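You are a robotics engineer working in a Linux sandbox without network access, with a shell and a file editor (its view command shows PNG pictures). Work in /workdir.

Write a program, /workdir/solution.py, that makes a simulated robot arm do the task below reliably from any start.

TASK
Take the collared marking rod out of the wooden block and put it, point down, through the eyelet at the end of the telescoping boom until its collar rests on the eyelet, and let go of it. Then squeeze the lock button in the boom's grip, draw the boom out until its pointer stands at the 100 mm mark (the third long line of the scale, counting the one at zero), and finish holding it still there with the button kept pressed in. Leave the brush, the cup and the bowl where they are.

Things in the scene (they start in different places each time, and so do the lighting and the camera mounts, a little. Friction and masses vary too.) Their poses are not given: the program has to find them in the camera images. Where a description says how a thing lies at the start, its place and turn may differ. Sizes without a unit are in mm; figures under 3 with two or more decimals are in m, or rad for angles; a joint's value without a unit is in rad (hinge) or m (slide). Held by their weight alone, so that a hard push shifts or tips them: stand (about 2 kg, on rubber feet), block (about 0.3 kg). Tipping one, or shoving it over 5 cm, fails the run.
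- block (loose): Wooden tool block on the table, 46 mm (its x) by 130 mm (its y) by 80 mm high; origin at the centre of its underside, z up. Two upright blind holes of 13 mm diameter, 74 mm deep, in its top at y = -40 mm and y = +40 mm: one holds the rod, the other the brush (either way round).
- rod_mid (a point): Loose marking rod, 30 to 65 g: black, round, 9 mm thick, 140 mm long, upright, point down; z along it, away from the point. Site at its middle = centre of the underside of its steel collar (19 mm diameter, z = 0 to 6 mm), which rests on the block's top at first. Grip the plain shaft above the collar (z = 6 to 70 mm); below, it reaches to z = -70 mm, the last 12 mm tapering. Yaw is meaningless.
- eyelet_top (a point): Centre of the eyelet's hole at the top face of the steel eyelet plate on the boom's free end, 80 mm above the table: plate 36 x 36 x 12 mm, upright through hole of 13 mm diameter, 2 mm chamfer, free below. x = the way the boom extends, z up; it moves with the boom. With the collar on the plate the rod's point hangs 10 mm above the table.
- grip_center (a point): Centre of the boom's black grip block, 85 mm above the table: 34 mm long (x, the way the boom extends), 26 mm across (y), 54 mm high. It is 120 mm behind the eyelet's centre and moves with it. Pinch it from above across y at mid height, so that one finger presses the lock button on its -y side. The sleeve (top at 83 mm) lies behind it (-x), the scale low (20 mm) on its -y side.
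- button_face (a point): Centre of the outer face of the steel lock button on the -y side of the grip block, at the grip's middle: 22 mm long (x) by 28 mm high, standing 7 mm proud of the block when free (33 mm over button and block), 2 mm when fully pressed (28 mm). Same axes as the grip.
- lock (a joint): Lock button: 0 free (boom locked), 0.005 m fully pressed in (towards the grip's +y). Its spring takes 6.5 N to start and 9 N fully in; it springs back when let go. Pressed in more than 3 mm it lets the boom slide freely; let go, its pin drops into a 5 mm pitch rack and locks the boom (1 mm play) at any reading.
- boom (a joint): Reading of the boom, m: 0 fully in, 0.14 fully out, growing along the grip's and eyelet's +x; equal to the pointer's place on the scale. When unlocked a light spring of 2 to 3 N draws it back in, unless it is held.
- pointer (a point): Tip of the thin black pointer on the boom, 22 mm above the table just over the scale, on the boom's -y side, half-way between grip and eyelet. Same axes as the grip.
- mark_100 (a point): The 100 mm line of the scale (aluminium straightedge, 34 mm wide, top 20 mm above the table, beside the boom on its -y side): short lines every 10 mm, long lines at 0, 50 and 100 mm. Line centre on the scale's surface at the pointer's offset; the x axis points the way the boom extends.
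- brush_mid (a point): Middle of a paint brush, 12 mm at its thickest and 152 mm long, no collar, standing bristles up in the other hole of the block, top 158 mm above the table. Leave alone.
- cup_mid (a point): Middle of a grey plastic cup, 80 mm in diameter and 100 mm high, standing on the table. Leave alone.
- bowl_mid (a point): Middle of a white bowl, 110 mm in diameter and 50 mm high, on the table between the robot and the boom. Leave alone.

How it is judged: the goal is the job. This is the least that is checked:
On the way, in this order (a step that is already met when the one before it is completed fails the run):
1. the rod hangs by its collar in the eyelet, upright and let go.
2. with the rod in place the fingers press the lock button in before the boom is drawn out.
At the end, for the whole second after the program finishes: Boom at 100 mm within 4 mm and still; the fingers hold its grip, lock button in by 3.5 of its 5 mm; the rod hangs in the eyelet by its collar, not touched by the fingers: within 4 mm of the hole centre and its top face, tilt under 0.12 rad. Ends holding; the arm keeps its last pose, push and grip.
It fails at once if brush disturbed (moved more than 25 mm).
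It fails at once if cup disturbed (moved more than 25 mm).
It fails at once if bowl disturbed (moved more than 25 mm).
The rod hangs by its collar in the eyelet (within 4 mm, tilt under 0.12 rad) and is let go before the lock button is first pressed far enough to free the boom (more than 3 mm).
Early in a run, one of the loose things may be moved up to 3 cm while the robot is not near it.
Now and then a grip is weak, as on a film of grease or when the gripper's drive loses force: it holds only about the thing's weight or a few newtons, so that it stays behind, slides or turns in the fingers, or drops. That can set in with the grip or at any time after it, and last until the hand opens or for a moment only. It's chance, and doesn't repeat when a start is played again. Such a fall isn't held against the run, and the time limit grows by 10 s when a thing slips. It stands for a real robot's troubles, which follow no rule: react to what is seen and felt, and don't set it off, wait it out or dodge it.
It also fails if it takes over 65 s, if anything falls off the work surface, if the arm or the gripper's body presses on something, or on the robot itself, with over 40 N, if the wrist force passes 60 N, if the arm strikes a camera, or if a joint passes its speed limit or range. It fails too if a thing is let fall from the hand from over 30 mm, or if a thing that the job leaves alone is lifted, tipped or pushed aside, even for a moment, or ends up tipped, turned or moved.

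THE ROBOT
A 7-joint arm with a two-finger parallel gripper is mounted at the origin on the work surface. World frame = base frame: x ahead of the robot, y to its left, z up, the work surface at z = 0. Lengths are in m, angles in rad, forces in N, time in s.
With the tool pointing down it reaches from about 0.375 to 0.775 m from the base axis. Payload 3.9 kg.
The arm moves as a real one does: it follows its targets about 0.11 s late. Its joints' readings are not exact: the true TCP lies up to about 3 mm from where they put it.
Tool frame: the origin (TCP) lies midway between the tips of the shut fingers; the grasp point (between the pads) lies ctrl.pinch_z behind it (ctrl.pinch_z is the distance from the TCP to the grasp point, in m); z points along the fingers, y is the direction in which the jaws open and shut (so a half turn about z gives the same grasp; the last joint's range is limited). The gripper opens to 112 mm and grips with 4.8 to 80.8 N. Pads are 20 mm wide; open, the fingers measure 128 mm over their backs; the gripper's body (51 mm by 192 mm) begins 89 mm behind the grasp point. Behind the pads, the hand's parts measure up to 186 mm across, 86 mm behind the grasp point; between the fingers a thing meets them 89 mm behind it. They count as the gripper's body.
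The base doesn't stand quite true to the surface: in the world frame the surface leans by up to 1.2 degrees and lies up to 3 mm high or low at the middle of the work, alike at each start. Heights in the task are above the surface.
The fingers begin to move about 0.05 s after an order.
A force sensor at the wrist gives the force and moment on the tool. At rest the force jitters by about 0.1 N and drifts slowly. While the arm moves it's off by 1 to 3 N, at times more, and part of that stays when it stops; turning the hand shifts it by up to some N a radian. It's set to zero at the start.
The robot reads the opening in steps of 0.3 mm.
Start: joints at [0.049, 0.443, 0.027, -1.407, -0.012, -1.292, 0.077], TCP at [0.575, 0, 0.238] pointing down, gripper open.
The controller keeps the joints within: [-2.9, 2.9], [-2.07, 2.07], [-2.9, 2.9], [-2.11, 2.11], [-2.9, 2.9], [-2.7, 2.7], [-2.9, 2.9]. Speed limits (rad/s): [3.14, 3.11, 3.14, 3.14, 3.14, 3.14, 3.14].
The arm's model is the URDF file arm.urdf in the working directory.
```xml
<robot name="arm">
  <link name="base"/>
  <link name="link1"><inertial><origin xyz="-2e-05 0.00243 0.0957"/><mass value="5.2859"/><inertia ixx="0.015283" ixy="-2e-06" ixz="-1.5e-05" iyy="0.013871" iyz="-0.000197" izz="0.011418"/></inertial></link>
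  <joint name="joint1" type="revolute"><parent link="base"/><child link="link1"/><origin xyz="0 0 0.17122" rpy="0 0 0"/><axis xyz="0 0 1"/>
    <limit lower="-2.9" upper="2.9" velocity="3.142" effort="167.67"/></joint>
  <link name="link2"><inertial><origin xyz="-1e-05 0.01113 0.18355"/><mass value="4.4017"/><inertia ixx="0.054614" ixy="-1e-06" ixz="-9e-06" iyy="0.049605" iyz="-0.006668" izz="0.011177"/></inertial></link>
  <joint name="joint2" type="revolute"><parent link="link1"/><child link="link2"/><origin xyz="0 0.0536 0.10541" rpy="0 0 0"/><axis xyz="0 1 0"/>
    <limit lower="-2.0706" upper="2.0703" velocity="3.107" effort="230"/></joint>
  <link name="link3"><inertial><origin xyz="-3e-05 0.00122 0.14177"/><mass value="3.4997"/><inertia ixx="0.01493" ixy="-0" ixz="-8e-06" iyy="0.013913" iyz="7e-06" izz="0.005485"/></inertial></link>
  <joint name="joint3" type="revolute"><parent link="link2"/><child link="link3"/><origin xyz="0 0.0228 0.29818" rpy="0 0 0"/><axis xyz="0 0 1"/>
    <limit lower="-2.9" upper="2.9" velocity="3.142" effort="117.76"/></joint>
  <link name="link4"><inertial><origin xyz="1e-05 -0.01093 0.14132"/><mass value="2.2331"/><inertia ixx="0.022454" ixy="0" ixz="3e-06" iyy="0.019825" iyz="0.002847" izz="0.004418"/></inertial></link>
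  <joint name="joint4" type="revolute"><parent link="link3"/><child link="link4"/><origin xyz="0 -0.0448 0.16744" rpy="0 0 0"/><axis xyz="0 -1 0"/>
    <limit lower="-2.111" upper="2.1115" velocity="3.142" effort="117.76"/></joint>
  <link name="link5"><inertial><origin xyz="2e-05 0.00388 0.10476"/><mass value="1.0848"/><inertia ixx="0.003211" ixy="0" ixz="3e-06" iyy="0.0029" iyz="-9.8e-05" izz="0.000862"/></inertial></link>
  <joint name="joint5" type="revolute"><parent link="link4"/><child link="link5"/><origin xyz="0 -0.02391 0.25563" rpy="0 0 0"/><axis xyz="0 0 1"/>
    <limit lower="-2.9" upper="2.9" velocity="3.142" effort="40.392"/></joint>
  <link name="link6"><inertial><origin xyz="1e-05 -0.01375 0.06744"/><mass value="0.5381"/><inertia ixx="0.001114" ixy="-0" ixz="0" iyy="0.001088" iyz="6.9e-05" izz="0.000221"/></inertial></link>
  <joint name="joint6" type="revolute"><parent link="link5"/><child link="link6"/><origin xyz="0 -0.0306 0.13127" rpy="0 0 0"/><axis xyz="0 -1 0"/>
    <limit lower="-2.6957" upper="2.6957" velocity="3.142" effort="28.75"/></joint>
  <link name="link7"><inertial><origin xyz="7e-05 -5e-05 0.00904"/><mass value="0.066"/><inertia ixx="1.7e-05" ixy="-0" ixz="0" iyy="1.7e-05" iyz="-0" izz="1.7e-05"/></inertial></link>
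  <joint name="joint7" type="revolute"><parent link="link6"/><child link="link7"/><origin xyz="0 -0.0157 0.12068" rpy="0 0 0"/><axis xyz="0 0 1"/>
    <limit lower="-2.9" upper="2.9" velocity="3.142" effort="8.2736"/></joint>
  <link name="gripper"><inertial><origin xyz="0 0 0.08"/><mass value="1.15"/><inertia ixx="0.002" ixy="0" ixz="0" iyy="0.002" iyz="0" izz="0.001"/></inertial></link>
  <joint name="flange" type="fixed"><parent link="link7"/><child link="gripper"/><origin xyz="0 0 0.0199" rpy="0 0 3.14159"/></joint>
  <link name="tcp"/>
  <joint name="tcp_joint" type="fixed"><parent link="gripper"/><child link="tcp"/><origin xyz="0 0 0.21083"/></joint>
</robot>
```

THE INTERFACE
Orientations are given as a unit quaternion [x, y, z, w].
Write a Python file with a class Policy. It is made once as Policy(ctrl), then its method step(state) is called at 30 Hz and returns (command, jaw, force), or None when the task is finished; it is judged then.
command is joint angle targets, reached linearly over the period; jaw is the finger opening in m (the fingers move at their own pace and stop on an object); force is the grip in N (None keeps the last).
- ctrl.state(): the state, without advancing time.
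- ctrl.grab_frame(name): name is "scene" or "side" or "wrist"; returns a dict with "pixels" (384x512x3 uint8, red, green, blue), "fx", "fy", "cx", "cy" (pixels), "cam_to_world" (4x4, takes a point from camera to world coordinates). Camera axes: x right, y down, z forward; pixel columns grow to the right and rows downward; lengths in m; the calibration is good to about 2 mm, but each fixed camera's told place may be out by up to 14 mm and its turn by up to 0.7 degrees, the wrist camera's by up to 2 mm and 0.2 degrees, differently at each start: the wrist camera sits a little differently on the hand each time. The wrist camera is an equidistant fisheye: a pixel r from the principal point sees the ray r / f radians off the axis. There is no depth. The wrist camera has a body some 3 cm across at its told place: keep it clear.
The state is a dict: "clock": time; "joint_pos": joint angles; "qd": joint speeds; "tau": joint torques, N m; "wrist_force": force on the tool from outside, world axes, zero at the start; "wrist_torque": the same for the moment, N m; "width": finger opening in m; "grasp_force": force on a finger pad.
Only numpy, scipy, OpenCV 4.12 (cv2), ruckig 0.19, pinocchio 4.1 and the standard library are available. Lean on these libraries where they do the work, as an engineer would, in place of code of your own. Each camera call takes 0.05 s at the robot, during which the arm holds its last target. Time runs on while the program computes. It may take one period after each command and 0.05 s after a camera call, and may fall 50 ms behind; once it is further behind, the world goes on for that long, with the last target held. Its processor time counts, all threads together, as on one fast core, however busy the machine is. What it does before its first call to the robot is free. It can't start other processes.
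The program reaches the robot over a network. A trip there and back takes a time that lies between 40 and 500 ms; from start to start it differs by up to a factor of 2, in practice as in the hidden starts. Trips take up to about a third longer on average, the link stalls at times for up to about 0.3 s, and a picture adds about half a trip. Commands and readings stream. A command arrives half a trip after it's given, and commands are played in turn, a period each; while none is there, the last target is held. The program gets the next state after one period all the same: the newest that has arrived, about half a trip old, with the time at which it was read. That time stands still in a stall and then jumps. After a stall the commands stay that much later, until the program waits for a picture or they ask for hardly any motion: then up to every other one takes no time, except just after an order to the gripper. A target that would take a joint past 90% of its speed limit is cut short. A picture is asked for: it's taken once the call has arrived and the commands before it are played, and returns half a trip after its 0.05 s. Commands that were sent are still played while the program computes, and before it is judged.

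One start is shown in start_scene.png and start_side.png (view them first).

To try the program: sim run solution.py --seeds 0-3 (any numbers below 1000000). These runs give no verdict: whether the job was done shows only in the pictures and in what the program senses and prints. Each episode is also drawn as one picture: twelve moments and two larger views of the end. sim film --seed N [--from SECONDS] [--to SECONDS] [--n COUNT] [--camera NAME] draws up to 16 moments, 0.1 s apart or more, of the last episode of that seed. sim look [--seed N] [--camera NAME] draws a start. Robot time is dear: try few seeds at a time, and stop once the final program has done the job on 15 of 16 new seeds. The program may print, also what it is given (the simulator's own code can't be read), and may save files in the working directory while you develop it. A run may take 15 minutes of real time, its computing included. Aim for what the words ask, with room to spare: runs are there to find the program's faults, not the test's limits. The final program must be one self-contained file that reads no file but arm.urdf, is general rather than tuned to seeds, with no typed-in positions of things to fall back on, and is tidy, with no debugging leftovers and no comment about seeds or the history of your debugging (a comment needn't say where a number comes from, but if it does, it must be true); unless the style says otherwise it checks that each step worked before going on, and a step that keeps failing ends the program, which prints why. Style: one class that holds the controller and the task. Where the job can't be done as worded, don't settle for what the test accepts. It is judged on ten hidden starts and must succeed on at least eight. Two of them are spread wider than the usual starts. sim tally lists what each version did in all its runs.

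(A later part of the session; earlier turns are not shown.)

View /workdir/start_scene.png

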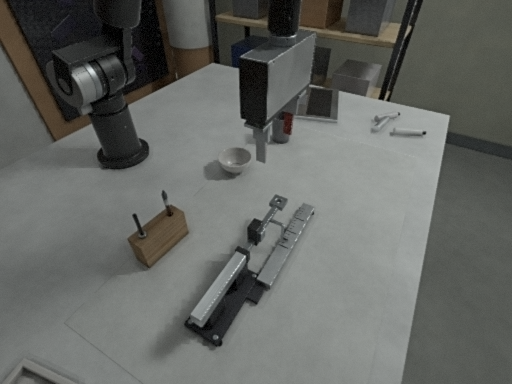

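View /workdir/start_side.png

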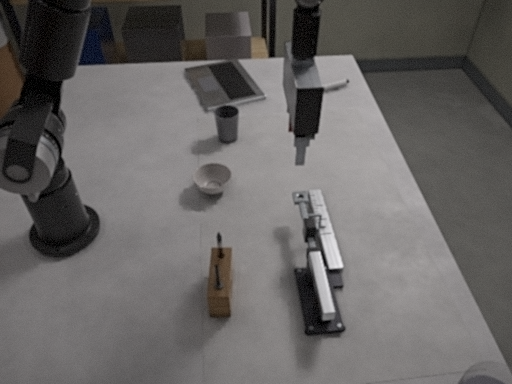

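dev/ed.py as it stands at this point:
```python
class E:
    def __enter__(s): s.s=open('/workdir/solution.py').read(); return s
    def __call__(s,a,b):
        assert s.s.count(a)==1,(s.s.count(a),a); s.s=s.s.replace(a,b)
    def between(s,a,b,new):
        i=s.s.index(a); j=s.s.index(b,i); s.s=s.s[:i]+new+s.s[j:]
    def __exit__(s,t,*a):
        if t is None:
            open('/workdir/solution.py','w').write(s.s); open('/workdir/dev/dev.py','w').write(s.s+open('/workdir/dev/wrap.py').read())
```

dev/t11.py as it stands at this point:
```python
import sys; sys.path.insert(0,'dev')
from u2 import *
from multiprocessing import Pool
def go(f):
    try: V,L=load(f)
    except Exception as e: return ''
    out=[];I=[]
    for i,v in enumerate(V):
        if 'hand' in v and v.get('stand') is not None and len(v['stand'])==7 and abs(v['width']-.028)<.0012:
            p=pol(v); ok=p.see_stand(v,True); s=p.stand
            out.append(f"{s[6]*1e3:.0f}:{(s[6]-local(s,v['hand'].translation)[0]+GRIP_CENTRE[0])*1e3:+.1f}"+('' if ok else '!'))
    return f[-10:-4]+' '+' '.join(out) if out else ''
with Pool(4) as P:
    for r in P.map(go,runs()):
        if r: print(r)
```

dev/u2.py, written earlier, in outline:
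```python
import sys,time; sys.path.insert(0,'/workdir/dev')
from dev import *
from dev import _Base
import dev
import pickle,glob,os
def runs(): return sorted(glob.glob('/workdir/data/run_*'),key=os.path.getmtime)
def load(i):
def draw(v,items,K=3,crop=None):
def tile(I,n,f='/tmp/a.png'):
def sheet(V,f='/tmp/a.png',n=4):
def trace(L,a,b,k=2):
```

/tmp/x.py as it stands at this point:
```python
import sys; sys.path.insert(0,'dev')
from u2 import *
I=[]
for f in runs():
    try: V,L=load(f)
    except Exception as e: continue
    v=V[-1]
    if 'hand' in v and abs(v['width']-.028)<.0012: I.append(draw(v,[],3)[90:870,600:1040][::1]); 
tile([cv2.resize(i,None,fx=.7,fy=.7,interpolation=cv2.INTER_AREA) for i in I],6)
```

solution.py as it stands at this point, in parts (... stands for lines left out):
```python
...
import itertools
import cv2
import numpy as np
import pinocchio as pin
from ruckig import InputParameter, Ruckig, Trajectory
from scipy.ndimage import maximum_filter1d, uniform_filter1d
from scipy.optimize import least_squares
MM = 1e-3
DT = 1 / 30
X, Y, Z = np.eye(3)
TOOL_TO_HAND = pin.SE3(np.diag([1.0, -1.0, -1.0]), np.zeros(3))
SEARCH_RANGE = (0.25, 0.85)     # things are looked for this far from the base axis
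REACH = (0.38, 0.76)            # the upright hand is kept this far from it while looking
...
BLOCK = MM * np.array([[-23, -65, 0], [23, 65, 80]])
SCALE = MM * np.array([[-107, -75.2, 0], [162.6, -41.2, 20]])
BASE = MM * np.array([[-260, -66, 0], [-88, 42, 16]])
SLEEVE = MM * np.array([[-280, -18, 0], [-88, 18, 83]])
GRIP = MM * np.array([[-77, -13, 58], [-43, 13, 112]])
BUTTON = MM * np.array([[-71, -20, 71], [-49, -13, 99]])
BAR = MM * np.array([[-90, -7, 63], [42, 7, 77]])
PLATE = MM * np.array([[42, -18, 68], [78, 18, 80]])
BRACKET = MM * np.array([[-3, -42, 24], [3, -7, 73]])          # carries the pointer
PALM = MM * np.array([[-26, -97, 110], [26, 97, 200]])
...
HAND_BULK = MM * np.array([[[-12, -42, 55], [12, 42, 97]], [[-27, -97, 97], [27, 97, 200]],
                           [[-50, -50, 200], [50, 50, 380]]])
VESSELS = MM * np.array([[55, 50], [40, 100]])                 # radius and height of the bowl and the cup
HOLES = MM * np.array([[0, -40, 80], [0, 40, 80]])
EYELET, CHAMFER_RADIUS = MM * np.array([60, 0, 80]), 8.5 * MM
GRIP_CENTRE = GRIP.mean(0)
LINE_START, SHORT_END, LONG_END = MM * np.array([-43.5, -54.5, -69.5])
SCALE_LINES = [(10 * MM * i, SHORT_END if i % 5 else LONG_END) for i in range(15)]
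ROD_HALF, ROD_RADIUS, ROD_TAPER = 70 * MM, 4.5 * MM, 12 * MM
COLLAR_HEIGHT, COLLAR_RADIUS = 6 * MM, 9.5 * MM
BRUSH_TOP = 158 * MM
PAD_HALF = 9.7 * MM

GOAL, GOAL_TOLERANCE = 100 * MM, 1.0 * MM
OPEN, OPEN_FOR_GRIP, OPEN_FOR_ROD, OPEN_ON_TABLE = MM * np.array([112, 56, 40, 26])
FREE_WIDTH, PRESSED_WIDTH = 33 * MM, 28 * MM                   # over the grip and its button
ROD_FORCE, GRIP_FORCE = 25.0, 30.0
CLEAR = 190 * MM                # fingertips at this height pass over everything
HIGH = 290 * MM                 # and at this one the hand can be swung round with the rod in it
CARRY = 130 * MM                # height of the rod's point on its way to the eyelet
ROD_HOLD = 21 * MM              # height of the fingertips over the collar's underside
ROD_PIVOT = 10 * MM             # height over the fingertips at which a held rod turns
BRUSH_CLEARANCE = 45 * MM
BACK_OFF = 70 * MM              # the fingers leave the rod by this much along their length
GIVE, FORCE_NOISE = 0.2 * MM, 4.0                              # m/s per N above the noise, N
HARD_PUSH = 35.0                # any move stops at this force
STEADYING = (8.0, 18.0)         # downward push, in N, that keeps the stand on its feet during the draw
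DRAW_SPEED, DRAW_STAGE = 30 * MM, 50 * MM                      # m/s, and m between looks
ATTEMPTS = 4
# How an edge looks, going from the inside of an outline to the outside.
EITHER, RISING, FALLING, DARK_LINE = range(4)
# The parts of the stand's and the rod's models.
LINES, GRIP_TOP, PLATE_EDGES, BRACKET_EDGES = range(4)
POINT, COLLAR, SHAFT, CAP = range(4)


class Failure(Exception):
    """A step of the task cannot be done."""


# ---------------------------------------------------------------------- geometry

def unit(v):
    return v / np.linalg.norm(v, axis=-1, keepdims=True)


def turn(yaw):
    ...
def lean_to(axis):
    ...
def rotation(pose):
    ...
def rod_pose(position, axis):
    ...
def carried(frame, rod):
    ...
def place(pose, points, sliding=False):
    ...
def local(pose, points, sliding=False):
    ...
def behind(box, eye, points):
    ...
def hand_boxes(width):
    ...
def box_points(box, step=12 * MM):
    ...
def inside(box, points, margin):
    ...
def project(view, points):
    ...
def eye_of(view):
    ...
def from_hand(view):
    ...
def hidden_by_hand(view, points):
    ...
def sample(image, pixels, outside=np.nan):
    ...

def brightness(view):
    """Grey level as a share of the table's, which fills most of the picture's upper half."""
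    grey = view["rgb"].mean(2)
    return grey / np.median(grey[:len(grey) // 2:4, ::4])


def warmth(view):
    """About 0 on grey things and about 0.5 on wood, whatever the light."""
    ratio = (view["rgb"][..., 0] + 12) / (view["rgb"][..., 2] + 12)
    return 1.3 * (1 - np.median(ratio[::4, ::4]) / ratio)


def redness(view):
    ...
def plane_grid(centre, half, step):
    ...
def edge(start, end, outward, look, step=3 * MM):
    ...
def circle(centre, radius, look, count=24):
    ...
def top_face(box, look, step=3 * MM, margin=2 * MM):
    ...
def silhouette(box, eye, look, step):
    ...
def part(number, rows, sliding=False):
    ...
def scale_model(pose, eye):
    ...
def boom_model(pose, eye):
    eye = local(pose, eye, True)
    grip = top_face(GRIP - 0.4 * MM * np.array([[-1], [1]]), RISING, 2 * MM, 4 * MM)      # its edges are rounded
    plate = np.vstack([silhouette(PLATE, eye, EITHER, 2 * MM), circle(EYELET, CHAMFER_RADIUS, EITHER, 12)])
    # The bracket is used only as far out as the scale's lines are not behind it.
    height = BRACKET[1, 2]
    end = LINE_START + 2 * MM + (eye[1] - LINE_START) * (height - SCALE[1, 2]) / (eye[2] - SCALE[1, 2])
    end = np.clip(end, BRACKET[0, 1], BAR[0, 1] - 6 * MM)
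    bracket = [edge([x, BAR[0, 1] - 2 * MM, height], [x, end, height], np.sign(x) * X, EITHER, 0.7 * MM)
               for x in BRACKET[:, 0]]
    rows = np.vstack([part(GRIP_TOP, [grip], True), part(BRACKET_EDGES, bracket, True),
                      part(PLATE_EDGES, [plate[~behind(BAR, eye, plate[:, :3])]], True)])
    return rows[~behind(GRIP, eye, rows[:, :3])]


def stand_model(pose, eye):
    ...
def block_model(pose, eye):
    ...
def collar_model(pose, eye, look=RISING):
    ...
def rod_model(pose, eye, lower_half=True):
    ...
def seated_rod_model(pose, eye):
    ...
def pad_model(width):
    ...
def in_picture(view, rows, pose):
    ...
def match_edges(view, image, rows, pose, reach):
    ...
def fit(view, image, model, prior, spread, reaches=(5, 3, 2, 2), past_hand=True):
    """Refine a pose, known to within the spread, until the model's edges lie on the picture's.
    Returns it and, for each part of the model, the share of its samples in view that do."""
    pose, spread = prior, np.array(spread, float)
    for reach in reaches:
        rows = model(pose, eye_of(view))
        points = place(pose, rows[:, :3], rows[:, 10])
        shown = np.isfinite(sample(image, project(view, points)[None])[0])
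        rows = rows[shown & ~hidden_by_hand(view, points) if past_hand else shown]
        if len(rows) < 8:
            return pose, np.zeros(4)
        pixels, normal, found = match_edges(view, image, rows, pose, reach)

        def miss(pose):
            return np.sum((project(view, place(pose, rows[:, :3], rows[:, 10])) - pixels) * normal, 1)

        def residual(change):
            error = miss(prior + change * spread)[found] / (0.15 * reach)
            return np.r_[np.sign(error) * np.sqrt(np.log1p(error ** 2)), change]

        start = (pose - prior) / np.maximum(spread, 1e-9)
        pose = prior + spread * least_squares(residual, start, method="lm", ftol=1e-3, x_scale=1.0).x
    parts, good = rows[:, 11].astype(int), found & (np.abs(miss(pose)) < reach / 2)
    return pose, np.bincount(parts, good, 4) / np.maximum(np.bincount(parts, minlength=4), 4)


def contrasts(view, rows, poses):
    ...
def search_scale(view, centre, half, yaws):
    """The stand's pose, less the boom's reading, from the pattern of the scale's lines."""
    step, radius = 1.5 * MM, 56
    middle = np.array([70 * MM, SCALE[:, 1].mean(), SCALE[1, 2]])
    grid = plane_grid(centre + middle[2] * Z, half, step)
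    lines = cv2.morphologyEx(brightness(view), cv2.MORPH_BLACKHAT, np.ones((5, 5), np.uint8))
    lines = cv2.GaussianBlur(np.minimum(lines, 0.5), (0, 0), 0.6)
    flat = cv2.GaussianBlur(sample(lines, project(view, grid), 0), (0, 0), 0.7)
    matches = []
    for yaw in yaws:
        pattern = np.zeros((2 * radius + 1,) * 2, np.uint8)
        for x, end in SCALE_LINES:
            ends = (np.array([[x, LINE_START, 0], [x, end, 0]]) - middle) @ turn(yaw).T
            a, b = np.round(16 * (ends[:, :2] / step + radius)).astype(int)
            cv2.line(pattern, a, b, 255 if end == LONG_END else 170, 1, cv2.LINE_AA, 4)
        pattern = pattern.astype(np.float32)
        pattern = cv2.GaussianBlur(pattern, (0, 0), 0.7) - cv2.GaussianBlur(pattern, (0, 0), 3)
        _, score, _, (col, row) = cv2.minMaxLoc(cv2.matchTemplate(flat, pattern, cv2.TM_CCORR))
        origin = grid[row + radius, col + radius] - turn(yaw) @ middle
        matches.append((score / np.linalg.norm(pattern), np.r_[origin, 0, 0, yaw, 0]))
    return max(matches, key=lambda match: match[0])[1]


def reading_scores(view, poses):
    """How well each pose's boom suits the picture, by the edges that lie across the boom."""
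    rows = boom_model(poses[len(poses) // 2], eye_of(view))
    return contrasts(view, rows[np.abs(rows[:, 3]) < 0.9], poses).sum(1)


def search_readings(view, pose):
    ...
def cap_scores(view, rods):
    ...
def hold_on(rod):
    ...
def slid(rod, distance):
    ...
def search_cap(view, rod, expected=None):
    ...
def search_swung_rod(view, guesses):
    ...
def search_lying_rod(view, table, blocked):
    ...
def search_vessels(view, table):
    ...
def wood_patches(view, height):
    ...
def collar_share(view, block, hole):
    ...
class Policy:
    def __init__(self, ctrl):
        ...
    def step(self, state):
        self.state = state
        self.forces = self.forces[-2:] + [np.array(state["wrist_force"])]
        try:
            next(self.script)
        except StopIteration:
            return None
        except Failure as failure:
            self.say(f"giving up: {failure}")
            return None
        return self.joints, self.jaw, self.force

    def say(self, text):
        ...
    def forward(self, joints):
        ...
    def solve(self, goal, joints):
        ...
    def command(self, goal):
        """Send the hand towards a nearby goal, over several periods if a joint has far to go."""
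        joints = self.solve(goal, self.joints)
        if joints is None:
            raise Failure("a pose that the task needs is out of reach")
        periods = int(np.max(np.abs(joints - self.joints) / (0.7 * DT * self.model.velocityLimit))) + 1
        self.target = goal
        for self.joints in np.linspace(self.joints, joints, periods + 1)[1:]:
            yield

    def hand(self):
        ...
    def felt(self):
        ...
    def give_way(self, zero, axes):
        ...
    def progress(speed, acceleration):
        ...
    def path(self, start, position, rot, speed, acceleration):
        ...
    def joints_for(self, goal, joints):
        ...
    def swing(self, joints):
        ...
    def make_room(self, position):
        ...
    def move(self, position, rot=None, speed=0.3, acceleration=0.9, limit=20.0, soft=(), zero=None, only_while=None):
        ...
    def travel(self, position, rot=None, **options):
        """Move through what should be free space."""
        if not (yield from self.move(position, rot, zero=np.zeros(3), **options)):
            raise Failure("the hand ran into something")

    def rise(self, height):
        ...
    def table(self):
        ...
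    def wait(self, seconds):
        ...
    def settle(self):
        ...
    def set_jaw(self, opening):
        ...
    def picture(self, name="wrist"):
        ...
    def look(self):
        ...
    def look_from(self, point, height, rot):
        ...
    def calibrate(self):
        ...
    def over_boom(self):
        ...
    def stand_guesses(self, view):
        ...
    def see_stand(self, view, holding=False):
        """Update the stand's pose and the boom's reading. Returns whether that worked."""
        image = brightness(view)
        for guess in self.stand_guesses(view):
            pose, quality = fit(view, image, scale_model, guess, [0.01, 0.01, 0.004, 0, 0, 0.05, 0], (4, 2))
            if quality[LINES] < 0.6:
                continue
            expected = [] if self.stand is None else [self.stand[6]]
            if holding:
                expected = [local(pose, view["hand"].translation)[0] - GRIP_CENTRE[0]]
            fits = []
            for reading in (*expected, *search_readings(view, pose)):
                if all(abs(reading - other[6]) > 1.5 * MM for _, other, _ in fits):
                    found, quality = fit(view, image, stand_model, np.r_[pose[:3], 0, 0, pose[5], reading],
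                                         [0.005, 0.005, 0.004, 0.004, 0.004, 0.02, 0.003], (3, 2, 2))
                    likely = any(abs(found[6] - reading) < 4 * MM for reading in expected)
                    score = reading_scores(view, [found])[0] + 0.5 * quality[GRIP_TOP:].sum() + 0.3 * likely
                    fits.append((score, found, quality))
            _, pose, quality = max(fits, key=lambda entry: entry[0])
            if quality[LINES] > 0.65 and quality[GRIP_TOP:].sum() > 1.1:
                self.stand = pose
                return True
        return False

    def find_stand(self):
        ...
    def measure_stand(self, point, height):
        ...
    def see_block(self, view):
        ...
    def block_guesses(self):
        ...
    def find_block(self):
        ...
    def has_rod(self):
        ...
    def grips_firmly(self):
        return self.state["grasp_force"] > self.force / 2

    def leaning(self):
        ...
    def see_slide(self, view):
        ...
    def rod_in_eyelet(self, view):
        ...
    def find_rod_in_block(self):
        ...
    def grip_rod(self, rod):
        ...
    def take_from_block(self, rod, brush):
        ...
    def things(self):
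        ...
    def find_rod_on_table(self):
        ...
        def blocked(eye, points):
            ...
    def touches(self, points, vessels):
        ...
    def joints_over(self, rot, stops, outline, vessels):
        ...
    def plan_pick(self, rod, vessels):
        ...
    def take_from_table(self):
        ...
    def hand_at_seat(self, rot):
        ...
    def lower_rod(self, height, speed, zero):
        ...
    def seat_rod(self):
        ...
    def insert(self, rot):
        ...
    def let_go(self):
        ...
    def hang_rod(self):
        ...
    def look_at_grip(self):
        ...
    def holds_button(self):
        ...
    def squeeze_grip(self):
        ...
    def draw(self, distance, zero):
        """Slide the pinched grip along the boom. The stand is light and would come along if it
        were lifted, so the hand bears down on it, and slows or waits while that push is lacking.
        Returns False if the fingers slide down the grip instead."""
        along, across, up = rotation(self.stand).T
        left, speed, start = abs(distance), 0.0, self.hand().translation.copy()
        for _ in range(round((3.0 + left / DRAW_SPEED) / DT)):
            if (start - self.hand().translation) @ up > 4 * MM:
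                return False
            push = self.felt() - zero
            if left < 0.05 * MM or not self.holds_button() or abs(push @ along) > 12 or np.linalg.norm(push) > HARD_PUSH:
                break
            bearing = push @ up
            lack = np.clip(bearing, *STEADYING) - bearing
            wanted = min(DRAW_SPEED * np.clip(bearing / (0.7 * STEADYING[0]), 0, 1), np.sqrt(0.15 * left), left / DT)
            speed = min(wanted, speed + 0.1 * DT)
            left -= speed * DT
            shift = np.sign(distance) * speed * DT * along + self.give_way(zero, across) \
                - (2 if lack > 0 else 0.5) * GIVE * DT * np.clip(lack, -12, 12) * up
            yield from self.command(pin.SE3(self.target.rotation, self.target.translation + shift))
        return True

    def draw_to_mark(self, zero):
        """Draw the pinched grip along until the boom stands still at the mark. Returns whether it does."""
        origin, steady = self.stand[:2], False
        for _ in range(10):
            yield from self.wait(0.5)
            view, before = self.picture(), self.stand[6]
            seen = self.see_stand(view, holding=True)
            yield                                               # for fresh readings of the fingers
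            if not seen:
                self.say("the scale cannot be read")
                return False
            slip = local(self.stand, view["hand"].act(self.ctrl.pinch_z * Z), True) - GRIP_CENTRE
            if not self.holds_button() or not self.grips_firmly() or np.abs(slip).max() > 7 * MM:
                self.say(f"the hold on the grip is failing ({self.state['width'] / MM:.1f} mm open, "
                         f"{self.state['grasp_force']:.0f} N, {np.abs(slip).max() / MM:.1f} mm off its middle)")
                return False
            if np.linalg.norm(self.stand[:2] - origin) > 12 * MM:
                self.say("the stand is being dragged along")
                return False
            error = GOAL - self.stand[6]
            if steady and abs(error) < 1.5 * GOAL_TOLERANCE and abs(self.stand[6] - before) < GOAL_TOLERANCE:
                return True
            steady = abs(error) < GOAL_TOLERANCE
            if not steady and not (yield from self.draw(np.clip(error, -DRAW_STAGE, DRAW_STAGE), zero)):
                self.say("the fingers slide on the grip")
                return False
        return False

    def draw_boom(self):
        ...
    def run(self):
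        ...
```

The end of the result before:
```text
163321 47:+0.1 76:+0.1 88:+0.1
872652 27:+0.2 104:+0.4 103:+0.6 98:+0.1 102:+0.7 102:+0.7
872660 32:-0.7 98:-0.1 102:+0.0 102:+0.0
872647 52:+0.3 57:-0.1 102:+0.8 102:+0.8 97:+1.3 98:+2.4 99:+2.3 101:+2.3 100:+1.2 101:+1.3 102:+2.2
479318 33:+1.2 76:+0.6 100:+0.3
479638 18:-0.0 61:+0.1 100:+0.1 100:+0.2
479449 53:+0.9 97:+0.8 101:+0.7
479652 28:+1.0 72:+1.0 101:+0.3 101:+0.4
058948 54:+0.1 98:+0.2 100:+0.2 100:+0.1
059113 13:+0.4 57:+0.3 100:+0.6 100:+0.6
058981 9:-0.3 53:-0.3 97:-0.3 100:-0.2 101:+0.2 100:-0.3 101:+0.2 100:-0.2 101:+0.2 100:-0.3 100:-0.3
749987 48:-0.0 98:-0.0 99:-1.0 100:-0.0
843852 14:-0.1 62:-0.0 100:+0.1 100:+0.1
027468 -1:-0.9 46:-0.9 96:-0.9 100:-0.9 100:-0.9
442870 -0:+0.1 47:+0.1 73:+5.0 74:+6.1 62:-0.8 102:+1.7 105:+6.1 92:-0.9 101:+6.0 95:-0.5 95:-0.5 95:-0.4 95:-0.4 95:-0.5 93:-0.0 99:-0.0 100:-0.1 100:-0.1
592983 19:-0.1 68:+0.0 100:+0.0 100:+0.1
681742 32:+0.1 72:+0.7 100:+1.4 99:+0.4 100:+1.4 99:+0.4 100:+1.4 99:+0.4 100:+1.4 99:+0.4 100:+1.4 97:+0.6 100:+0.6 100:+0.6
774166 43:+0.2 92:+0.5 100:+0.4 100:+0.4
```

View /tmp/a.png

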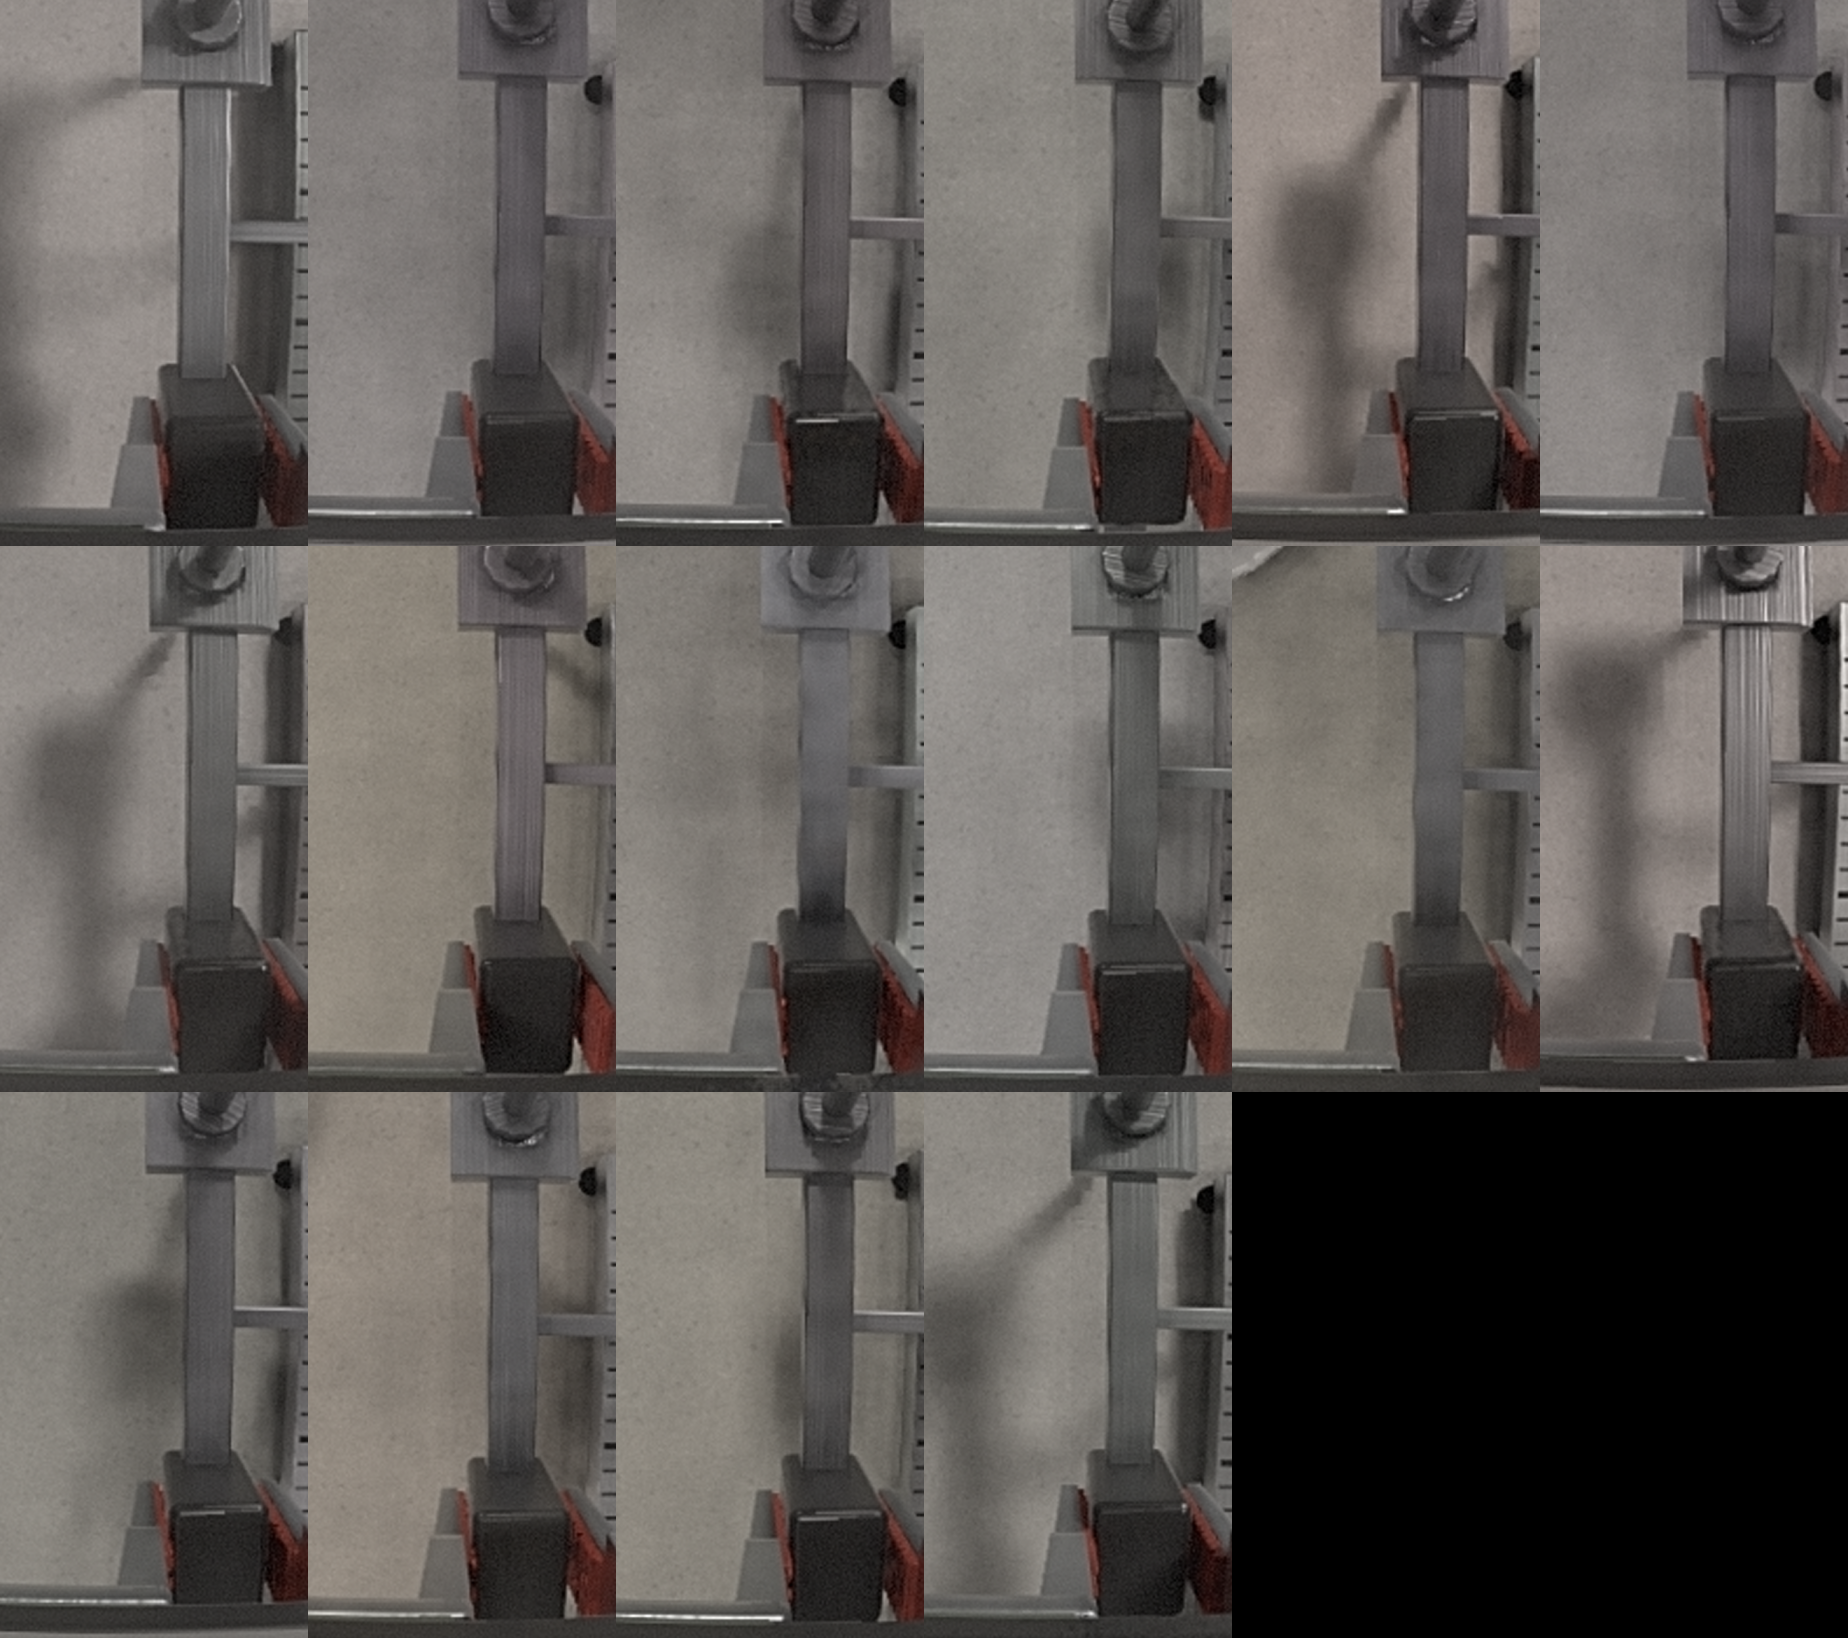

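```bash
cd /workdir/dev; python - <<'EOF'
from ed import E
with E() as e:
    e("""    grip = top_face(GRIP - 0.4 * MM * np.array([[-1], [1]]), RISING, 2 * MM, 4 * MM)      # its edges are rounded
""","""    rounded = GRIP - 0.4 * MM * np.array([[-1], [1]])
    front, side, bottom = rounded[1, 0], rounded[1, 1] - 1.5 * MM, rounded[0, 2]
    foot = edge([front, -side, bottom], [front, side, bottom], X, RISING, 0.4 * MM)
    grip = np.vstack([top_face(rounded, RISING, 2 * MM, 4 * MM), foot[~behind(BAR, eye, foot[:, :3])]])
""")
    e("""    lines = cv2.morphologyEx(brightness(view), cv2.MORPH_BLACKHAT, np.ones((5, 5), np.uint8))
    lines = cv2.GaussianBlur(np.minimum(lines, 0.5), (0, 0), 0.6)
    flat = cv2.GaussianBlur(sample(lines, project(view, grid), 0), (0, 0), 0.7)
""","""    flat = cv2.GaussianBlur(sample(dark_lines(view), project(view, grid), 0), (0, 0), 0.7)
""")
    e("""def warmth(view):""",'''def dark_lines(view):
    lines = cv2.morphologyEx(brightness(view), cv2.MORPH_BLACKHAT, np.ones((5, 5), np.uint8))
    return cv2.GaussianBlur(np.minimum(lines, 0.5), (0, 0), 0.6)


def warmth(view):''')
    e("def reading_scores(",'''def count_lines(view, pose):
    """A pose that fits the scale's lines, moved by whole lines until the long ones fit too."""
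    pitch = SCALE_LINES[1][0]
    points = np.array([[x, y, SCALE[1, 2]] for x, end in SCALE_LINES for y in np.arange(end + MM, LINE_START, MM)])
    shifts = np.outer(np.arange(-5, 6) * pitch, X)
    lines = dark_lines(view)
    on, before, after = (sample(lines, project(view, place(pose, points + shifts[:, None] + off * pitch * X)), 0)
                         for off in (0, -0.35, 0.35))
    best = np.argmax((on - np.maximum(before, after)).clip(0).sum(1))
    return np.r_[place(pose, shifts[best]), pose[3:]]


def reading_scores(''')
    e("""                continue
            expected = [] if""","""                continue
            pose = count_lines(view, pose)
            expected = [] if""")
EOF
cd ..; python dev/t11.py; cat > dev/t12.py <<'EOF'
import sys; sys.path.insert(0,'dev')
from u2 import *
from multiprocessing import Pool
def go(f):
    try: V,L=load(f)
    except Exception as e: return []
    out=[]; rng=np.random.default_rng(1)
    for i,v in enumerate(V[:-1]):
        s=V[i+1].get('stand'); s0=v.get('stand')
        if 'hand' in v and s is not None and len(s)==7 and (s0 is None or not np.array_equal(s,s0)):
            hold=abs(v['width']-.028)<.0012
            p=pol(v); ok=p.see_stand(v,hold); a=p.stand
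            if not ok: out.append(f"{f[-10:-4]} {i} FAIL"); continue
            d=np.r_[local(s,a[:3]),a[6]-s[6]]*1e3
            if np.abs(d[[0,1,3]]).max()>1.5: out.append(f"{f[-10:-4]} {i} changed {d.round(1)}")
            # prior off by whole lines, and the hand off the grip
            p=pol(v); p.stand=np.r_[place(a,rng.choice([-30,-20,-10,10,20,30])*MM*X),a[3:]]
            w=dict(v)
            if hold:
                G=dev.GRIP_CENTRE; dev.GRIP_CENTRE=G+rng.choice([-6,-4,4,6])*MM*X
            ok=p.see_stand(v,hold); b=p.stand
            if hold: dev.GRIP_CENTRE=G
            d=np.r_[local(a,b[:3]),a[6]-b[6]]*1e3
            out.append(f"{f[-10:-4]} {i} {hold} shifted {ok} {d.round(1)}" if not ok or np.abs(d[[0,1,3]]).max()>1.5 else '')
    return out
with Pool(4) as P:
    R=sum(P.map(go,runs()),[]); print(len(R)); print('\n'.join(r for r in R if r))
EOF
python dev/t12.py
```

```text
163321 47:+0.1 76:+0.1 87:+0.1
872652 26:+0.2 94:+0.4 92:+0.4 98:+0.2 102:+0.1 102:+0.6
872660 32:-0.6 97:-0.4 101:-0.6 101:-0.5
872647 52:-0.0 57:-0.1 101:+0.3 102:-0.2 97:+1.3 97:+1.4 98:+1.2 100:+1.2 100:+1.2 101:+1.3 101:+1.3
479318 32:+0.7 76:+0.7 100:+0.3
479638 18:-0.0 61:+0.1 99:+0.1 99:+0.1
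479449 53:+0.9 97:+0.8 101:+0.7
479652 28:+0.5 72:+0.9 101:+0.8 101:+0.4
058948 53:+0.0 98:-0.0 100:-0.0 100:-0.0
059113 13:+0.3 57:+0.2 100:+0.3 100:+0.3
058981 8:-0.3 52:-0.3 97:-0.3 100:-0.3 100:-0.3 100:-0.3 100:-0.3 100:-0.3 100:-0.3 100:-0.3 100:-0.3
749987 49:-0.6 97:-1.0 99:-1.0 100:-0.6
843852 13:-0.2 62:-0.2 100:+0.1 99:-0.2
027468 -1:-1.1 45:-0.9 95:-0.9 99:-0.9 99:-0.9
442870 -0:-0.2 47:-0.1 67:-0.2 67:-0.3 62:-0.8 99:-0.5 99:-0.8 93:-0.9 95:-0.5 94:-0.9 94:-0.9 94:-0.6 95:-0.6 95:-0.5 93:-0.1 98:-0.1 100:-0.1 100:-0.1
592983 19:-0.3 67:+0.0 100:+0.0 100:+0.0
681742 32:+0.4 72:+0.7 99:+0.4 99:+0.4 99:+0.4 99:+0.4 100:+0.5 99:+0.4 99:+0.4 100:+0.4 100:+0.5 97:+0.6 100:+0.6 100:+0.6
774166 52:+0.1 101:+0.1 109:+0.2 109:+0.1
198
163321 10 changed [  0.1   0.3  -0.3 -11.4]
163321 11 changed [ -0.    0.2  -0.1 -10.9]
872652 11 changed [10.4  0.2  0.2 -9.5]
872652 13 changed [-0.1 -0.4 -0.   1.6]
872647 1 changed [-0.2 -0.   1.5 -2. ]
872647 9 changed [ 0.   0.8 -0.5 -1.7]
479318 14 changed [ 0.   0.3 -1.9 98.1]
479449 1 changed [-0.2 -0.   1.6 -2.1]
479449 14 changed [ 0.2  0.9 -0.7 97.9]
442870 14 changed [ 0.1  0.2  0.6 -5.5]
442870 15 changed [-0.1 -0.1  0.  -6.6]
442870 18 changed [-0.1 -0.1  0.4 -2.4]
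442870 19 changed [ 0.2  0.1 -0.1 -6.7]
442870 21 changed [ 0.2  0.4  1.  -6.5]
774166 7 changed [-11.   -0.    0.1   0. ]
774166 10 changed [-10.    0.1  -0.1   9.9]
774166 14 changed [-10.    0.1   0.5   9.8]
774166 15 changed [-10.    0.3   0.9   9.6]
774166 16 changed [-10.1   0.2   1.2   9.8]
774166 17 changed [-10.    0.3   1.4   9.5]
```

```bash
cd /workdir/dev; python - <<'EOF'
from ed import E
with E() as e:
    e("GOAL, GOAL_TOLERANCE = 100 * MM, 1.0 * MM","GOAL, GOAL_TOLERANCE = 100 * MM, 1.3 * MM")
    e("""        Returns False if the fingers slide down the grip instead.\"\"\"""","""        Returns False if the fingers slide down the grip instead, or the boom resists.\"\"\"""")
    e.between("        left, speed, start = abs(distance)","            bearing = push @ up",'''        left, speed, start = abs(distance), 0.0, self.hand().translation.copy()
        # Going back crosses the joints' play, which moves the hand up or down: that takes time to follow.
        top_speed = DRAW_SPEED if distance > 0 else DRAW_SPEED / 10
        for _ in range(round((3.0 + left / top_speed) / DT)):
            push = self.felt() - zero
            if ((start - self.hand().translation) @ up > 4 * MM or abs(push @ along) > 14
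                    or np.linalg.norm(push) > HARD_PUSH):
                return False
            if left < 0.05 * MM or not self.holds_button():
                break
''')
    e("wanted = min(DRAW_SPEED * np.clip","wanted = min(top_speed * np.clip")
    e("""            if steady and abs(error) < 1.5 * GOAL_TOLERANCE and abs(self.stand[6] - before) < GOAL_TOLERANCE:
                return True
            steady = abs(error) < GOAL_TOLERANCE
""","""            if steady and abs(error) < 1.5 * GOAL_TOLERANCE and abs(self.stand[6] - before) < GOAL_TOLERANCE:
                return True
            steady = -1.5 * GOAL_TOLERANCE < error < GOAL_TOLERANCE
""")
    e('self.say("the fingers slide on the grip")','self.say("the grip does not follow the fingers")')
EOF
for m in boom_brief boom_until slide miss; do (cat dev.py; echo "MODE='$m'"; cat faults.py) > f_$m.py; done
cd ..; cat > /tmp/x.py <<'EOF'
import sys; sys.path.insert(0,'dev')
from u2 import *
V,L=load('data/run_219442870.pkl'); trace(L,22.8,26.2,3)
EOF
python /tmp/x.py
```

```text
22.92 [ 613.5 -119.6   74.7] [ 1.1 -2.  -1.3] [ 2.1 -2.4 10.5] 27.8 18.0 29.9
23.02 [ 613.5 -119.6   74.7] [ 1.3 -3.  -1.3] [ 2.2 -2.5 10.7] 27.8 18.0 29.9
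23.12 [ 613.5 -119.6   74.7] [ 1.8 -4.9 -1.3] [ 2.2 -2.6 12.5] 27.8 18.0 29.9
23.22 [ 613.3 -118.8   74.7] [ 2.3 -6.9 -1.3] [ 3.1 -3.2 10.3] 27.8 18.0 29.9
23.32 [ 612.8 -116.6   74.7] [ 2.5 -7.6 -1.3] [ 2.8 -2.4 10.4] 27.8 18.0 29.9
23.42 [ 612.  -113.8   74.7] [ 2.5 -7.7 -1.2] [ 2.6 -3.2 10.2] 27.8 18.0 29.9
23.52 [ 611.3 -110.8   74.7] [ 2.5 -7.7 -1.2] [ 1.6 -2.3 10. ] 27.8 18.0 29.9
23.62 [ 610.5 -107.9   74.6] [ 2.5 -7.7 -1.2] [ 2.  -1.9 10.4] 27.8 18.0 29.9
23.71 [ 610.1 -105.2   74.6] [ 2.7 -7.9 -1.2] [ 6.9 -0.8  3.9] 29.0 18.0 4.5
23.81 [ 609.9 -102.5   74.5] [ 2.5 -5.2 -1.4] [-4.4 -4.  18.3] 29.0 18.0 12.7
23.92 [ 609.4 -100.5   74.5] [ 2.1 -3.1 -1.4] [ 5.4 -1.4  6.6] 30.5 18.0 4.8
24.02 [ 608.9 -100.1   74.5] [ 1.6 -2.8 -1.4] [ 8.3 -0.9  4.2] 29.9 18.0 4.9
24.12 [ 608.6 -100.2   74.5] [ 1.3 -2.9 -1.4] [-0.7 -2.2 11.3] 27.8 18.0 29.9
24.22 [ 609.2 -100.    74.5] [ 1.8 -2.7 -1.4] [ 6.5 -0.6  3.8] 29.9 18.0 4.9
24.57 [ 609.1 -100.    74.5] [ 1.8 -2.8 -1.4] [ 9.5 -0.1  3.5] 30.2 18.0 4.8
24.68 [ 608.5 -100.1   74.5] [ 1.2 -2.9 -1.4] [-1.  -2.3 11.3] 27.8 18.0 29.9
24.78 [ 608.5 -100.1   74.5] [ 1.2 -2.9 -1.4] [-1.6 -1.6 12.3] 27.8 18.0 29.9
24.88 [ 609.1 -100.    74.4] [ 1.8 -2.7 -1.4] [ 8.4 -1.6  4.8] 30.2 18.0 4.8
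24.98 [609.  -99.8  74.4] [ 1.7 -2.6 -1.5] [ 9.3 -0.9  5.2] 30.8 18.0 4.3
25.08 [ 608.5 -100.    74.4] [ 1.2 -2.8 -1.4] [-1.6 -2.7 13.2] 27.8 18.0 29.9
25.36 [ 608.5 -100.    74.4] [ 1.2 -2.8 -1.4] [-2.  -2.9 11.1] 27.8 56.0 29.9
25.45 [608.9 -99.8  74.4] [ 1.6 -2.6 -1.5] [6.9 0.2 6.2] 32.5 56.0 2.7
25.56 [607.9 -99.7  73.9] [ 0.6 -2.5 -2. ] [ 0.3 -0.4  0.3] 44.5 56.0 0.0
25.66 [607.  -99.6  73.7] [-0.4 -2.4 -2.2] [ 0.2 -0.3  0.2] 54.2 56.0 0.0
25.76 [606.7 -99.1  73.7] [-0.6 -1.9 -3.2] [ 0.3 -0.  -0.3] 55.7 56.0 0.0
25.86 [606.7 -98.8  74.6] [-0.6 -1.6 -9.4] [ 0.3 -0.5 -0.4] 56.0 56.0 0.0
25.96 [605.4 -98.5  76.6] [ -1.9  -1.3 -23.4] [ 0.4 -0.  -1. ] 56.0 56.0 0.0
26.05 [602.9 -98.2  83. ] [ -4.4  -1.  -40. ] [-0.9  0.2 -1.2] 56.0 56.0 0.0
26.15 [603.7 -98.3 100. ] [ -3.6  -1.1 -46.8] [ 0.2  0.7 -1. ] 56.0 56.0 0.0
```

```bash
cd /workdir/dev; python - <<'EOF'
from ed import E
with E() as e:
    e('''

class Failure(Exception):
    """A step of the task cannot be done."""
''','')
    e("except Failure as failure:","except RuntimeError as failure:                         # a step of the task cannot be done")
    e.s=e.s.replace("raise Failure(","raise RuntimeError(")
    e("np.abs(miss(pose)) < reach / 2","np.abs(miss(pose)) < reaches[-1] / 2")
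    e("return self.state[\"grasp_force\"] > self.force / 2","return self.state[\"grasp_force\"] > self.force / 2")
EOF
cd ..; awk 'length>120{print FILENAME":"FNR": "length}' solution.py; python - <<'EOF'
import ast,re,collections
s=open('solution.py').read(); t=ast.parse(s)
w=collections.Counter(re.findall(r'\w+',s))
names=[n.name for n in ast.walk(t) if isinstance(n,ast.FunctionDef)]+[x.id for n in t.body if isinstance(n,ast.Assign) for tg in n.targets for x in ast.walk(tg) if isinstance(x,ast.Name)]+[a.asname or a.name for n in t.body if isinstance(n,(ast.Import,ast.ImportFrom)) for a in n.names]
print([n for n in names if w[n]<2])
for f in ast.walk(t):
    if isinstance(f,ast.FunctionDef):
        st={x.id for x in ast.walk(f) if isinstance(x,ast.Name) and isinstance(x.ctx,ast.Store)}|{a.arg for a in f.args.args}
        ld={x.id for x in ast.walk(f) if isinstance(x,ast.Name) and isinstance(x.ctx,ast.Load)}
        if st-ld-{'_','self'}: print(f.name,st-ld)
EOF
sed -n 55,82p solution.py; grep -n "lower_half\|sliding" solution.py | head -30
```

```text
['__init__']
GOAL, GOAL_TOLERANCE = 100 * MM, 1.3 * MM
OPEN, OPEN_FOR_GRIP, OPEN_FOR_ROD, OPEN_ON_TABLE = MM * np.array([112, 56, 40, 26])
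FREE_WIDTH, PRESSED_WIDTH = 33 * MM, 28 * MM                   # over the grip and its button
ROD_FORCE, GRIP_FORCE = 25.0, 30.0
CLEAR = 190 * MM                # fingertips at this height pass over everything
HIGH = 290 * MM                 # and at this one the hand can be swung round with the rod in it
CARRY = 130 * MM                # height of the rod's point on its way to the eyelet
ROD_HOLD = 21 * MM              # height of the fingertips over the collar's underside
ROD_PIVOT = 10 * MM             # height over the fingertips at which a held rod turns
BRUSH_CLEARANCE = 45 * MM
BACK_OFF = 70 * MM              # the fingers leave the rod by this much along their length
GIVE, FORCE_NOISE = 0.2 * MM, 4.0                              # m/s per N above the noise, N
HARD_PUSH = 35.0                # any move stops at this force
STEADYING = (8.0, 18.0)         # downward push, in N, that keeps the stand on its feet during the draw
DRAW_SPEED, DRAW_STAGE = 30 * MM, 50 * MM                      # m/s, and m between looks
ATTEMPTS = 4

# How an edge looks, going from the inside of an outline to the outside.
EITHER, RISING, FALLING, DARK_LINE = range(4)
# The parts of the stand's and the rod's models.
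LINES, GRIP_TOP, PLATE_EDGES, BRACKET_EDGES = range(4)
POINT, COLLAR, SHAFT, CAP = range(4)


# ---------------------------------------------------------------------- geometry

def unit(v):
    return v / np.linalg.norm(v, axis=-1, keepdims=True)
107:def place(pose, points, sliding=False):
108:    """Where points of a thing are; sliding ones move with the boom."""
109:    return (points + np.multiply.outer(sliding * pose[6], X)) @ rotation(pose).T + pose[:3]
112:def local(pose, points, sliding=False):
113:    return (points - pose[:3]) @ rotation(pose) - sliding * pose[6] * X
203:# position (3), direction along the edge (3), outward direction (3), look, sliding, part.
237:def part(number, rows, sliding=False):
239:    rows[:, 10:] = sliding, number
288:def rod_model(pose, eye, lower_half=True):
301:    if lower_half:
316:    return rod_model(pose, eye, lower_half=False)
983:            return np.any([behind(box, local(pose, eye, sliding), local(pose, points, sliding))
984:                           for pose, sliding, box in self.things()], 0)
1001:        return (any(inside(box, local(pose, points, sliding), 4 * MM).any() for pose, sliding, box in self.things())
```

```bash
cd /workdir; sed -i 's/GRIP_TOP/GRIP_EDGES/g' solution.py; cat solution.py dev/wrap.py > dev/dev.py; awk 'length>120' solution.py; sim run solution.py --seeds 200-203
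```

```text
seed 200: ran (26.92 s, 0.7 s of it while the program computed)
  peaks (forces smoothed over 0.04 s; joint_speed as a share of its limit): {'wrist_N': 17.39, 'joint_speed': 0.61}
  printed:
     15.4 s  the rod hangs in the eyelet
     25.4 s  holding the boom at 99.1 mm, 27.8 mm open
seed 201: ran (27.08 s, 0.77 s of it while the program computed)
  peaks (forces smoothed over 0.04 s; joint_speed as a share of its limit): {'wrist_N': 19.5, 'joint_speed': 0.58}
  printed:
     16.4 s  the rod hangs in the eyelet
     25.7 s  holding the boom at 100.0 mm, 27.8 mm open
seed 202: ran (27.72 s, 0.6 s of it while the program computed)
  peaks (forces smoothed over 0.04 s; joint_speed as a share of its limit): {'wrist_N': 18.77, 'joint_speed': 0.57}
  printed:
     17.2 s  the rod hangs in the eyelet
     26.4 s  holding the boom at 99.9 mm, 27.8 mm open
seed 203: ran (27.87 s, 0.62 s of it while the program computed)
  peaks (forces smoothed over 0.04 s; joint_speed as a share of its limit): {'wrist_N': 21.15, 'joint_speed': 0.51}
  printed:
     15.4 s  the rod hangs in the eyelet
     26.5 s  holding the boom at 99.9 mm, 27.8 mm open
seed 200 drawn, picture: /workdir/pics/film_30_200.png
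seed 201 drawn, picture: /workdir/pics/film_30_201.png
seed 202 drawn, picture: /workdir/pics/film_30_202.png
seed 203 drawn, picture: /workdir/pics/film_30_203.png
4 run
```

View /workdir/pics/film_30_200.png

```bash
cd /workdir; sim film --seed 200 --from 26.5 --n 1 --camera wrist; sim tally | tail -3
```

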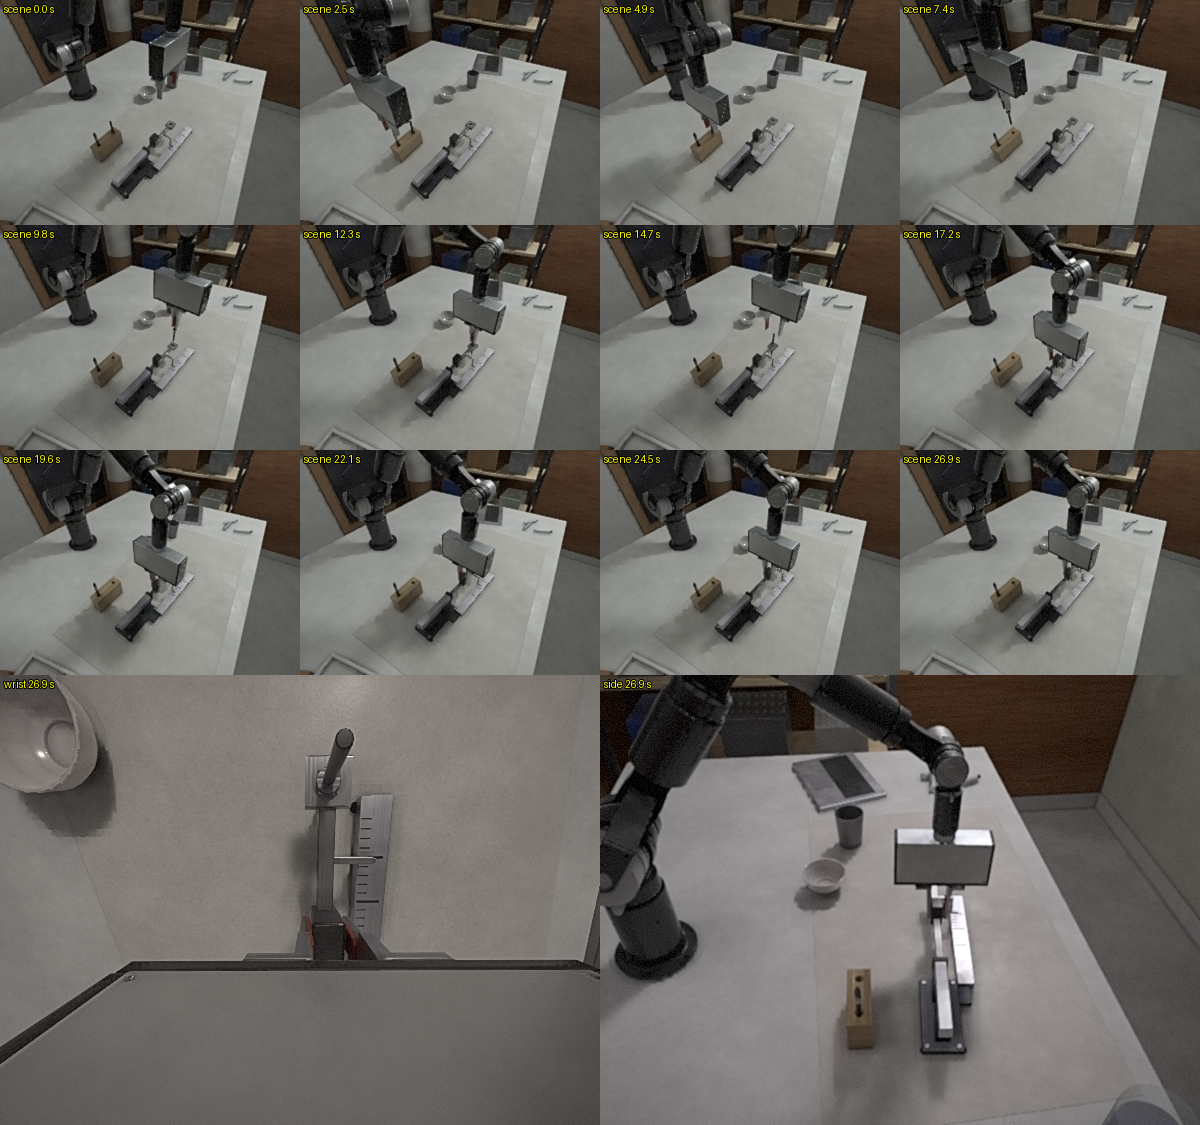

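```text
picture: /workdir/pics/part_1_200.png
version 10, dev/f_boom_until.py: 1 runs, on seeds 11; peak wrist force 24 N, highest fall 0 mm, largest shift of a thing to be left alone 0 mm
version 11, dev/f_miss.py: 1 runs, on seeds 12; peak wrist force 25 N, highest fall 0 mm, largest shift of a thing to be left alone 1 mm
version 12, solution.py as it stands: 4 runs, on seeds 200-203; peak wrist force 21 N, highest fall 0 mm, largest shift of a thing to be left alone 2 mm
```

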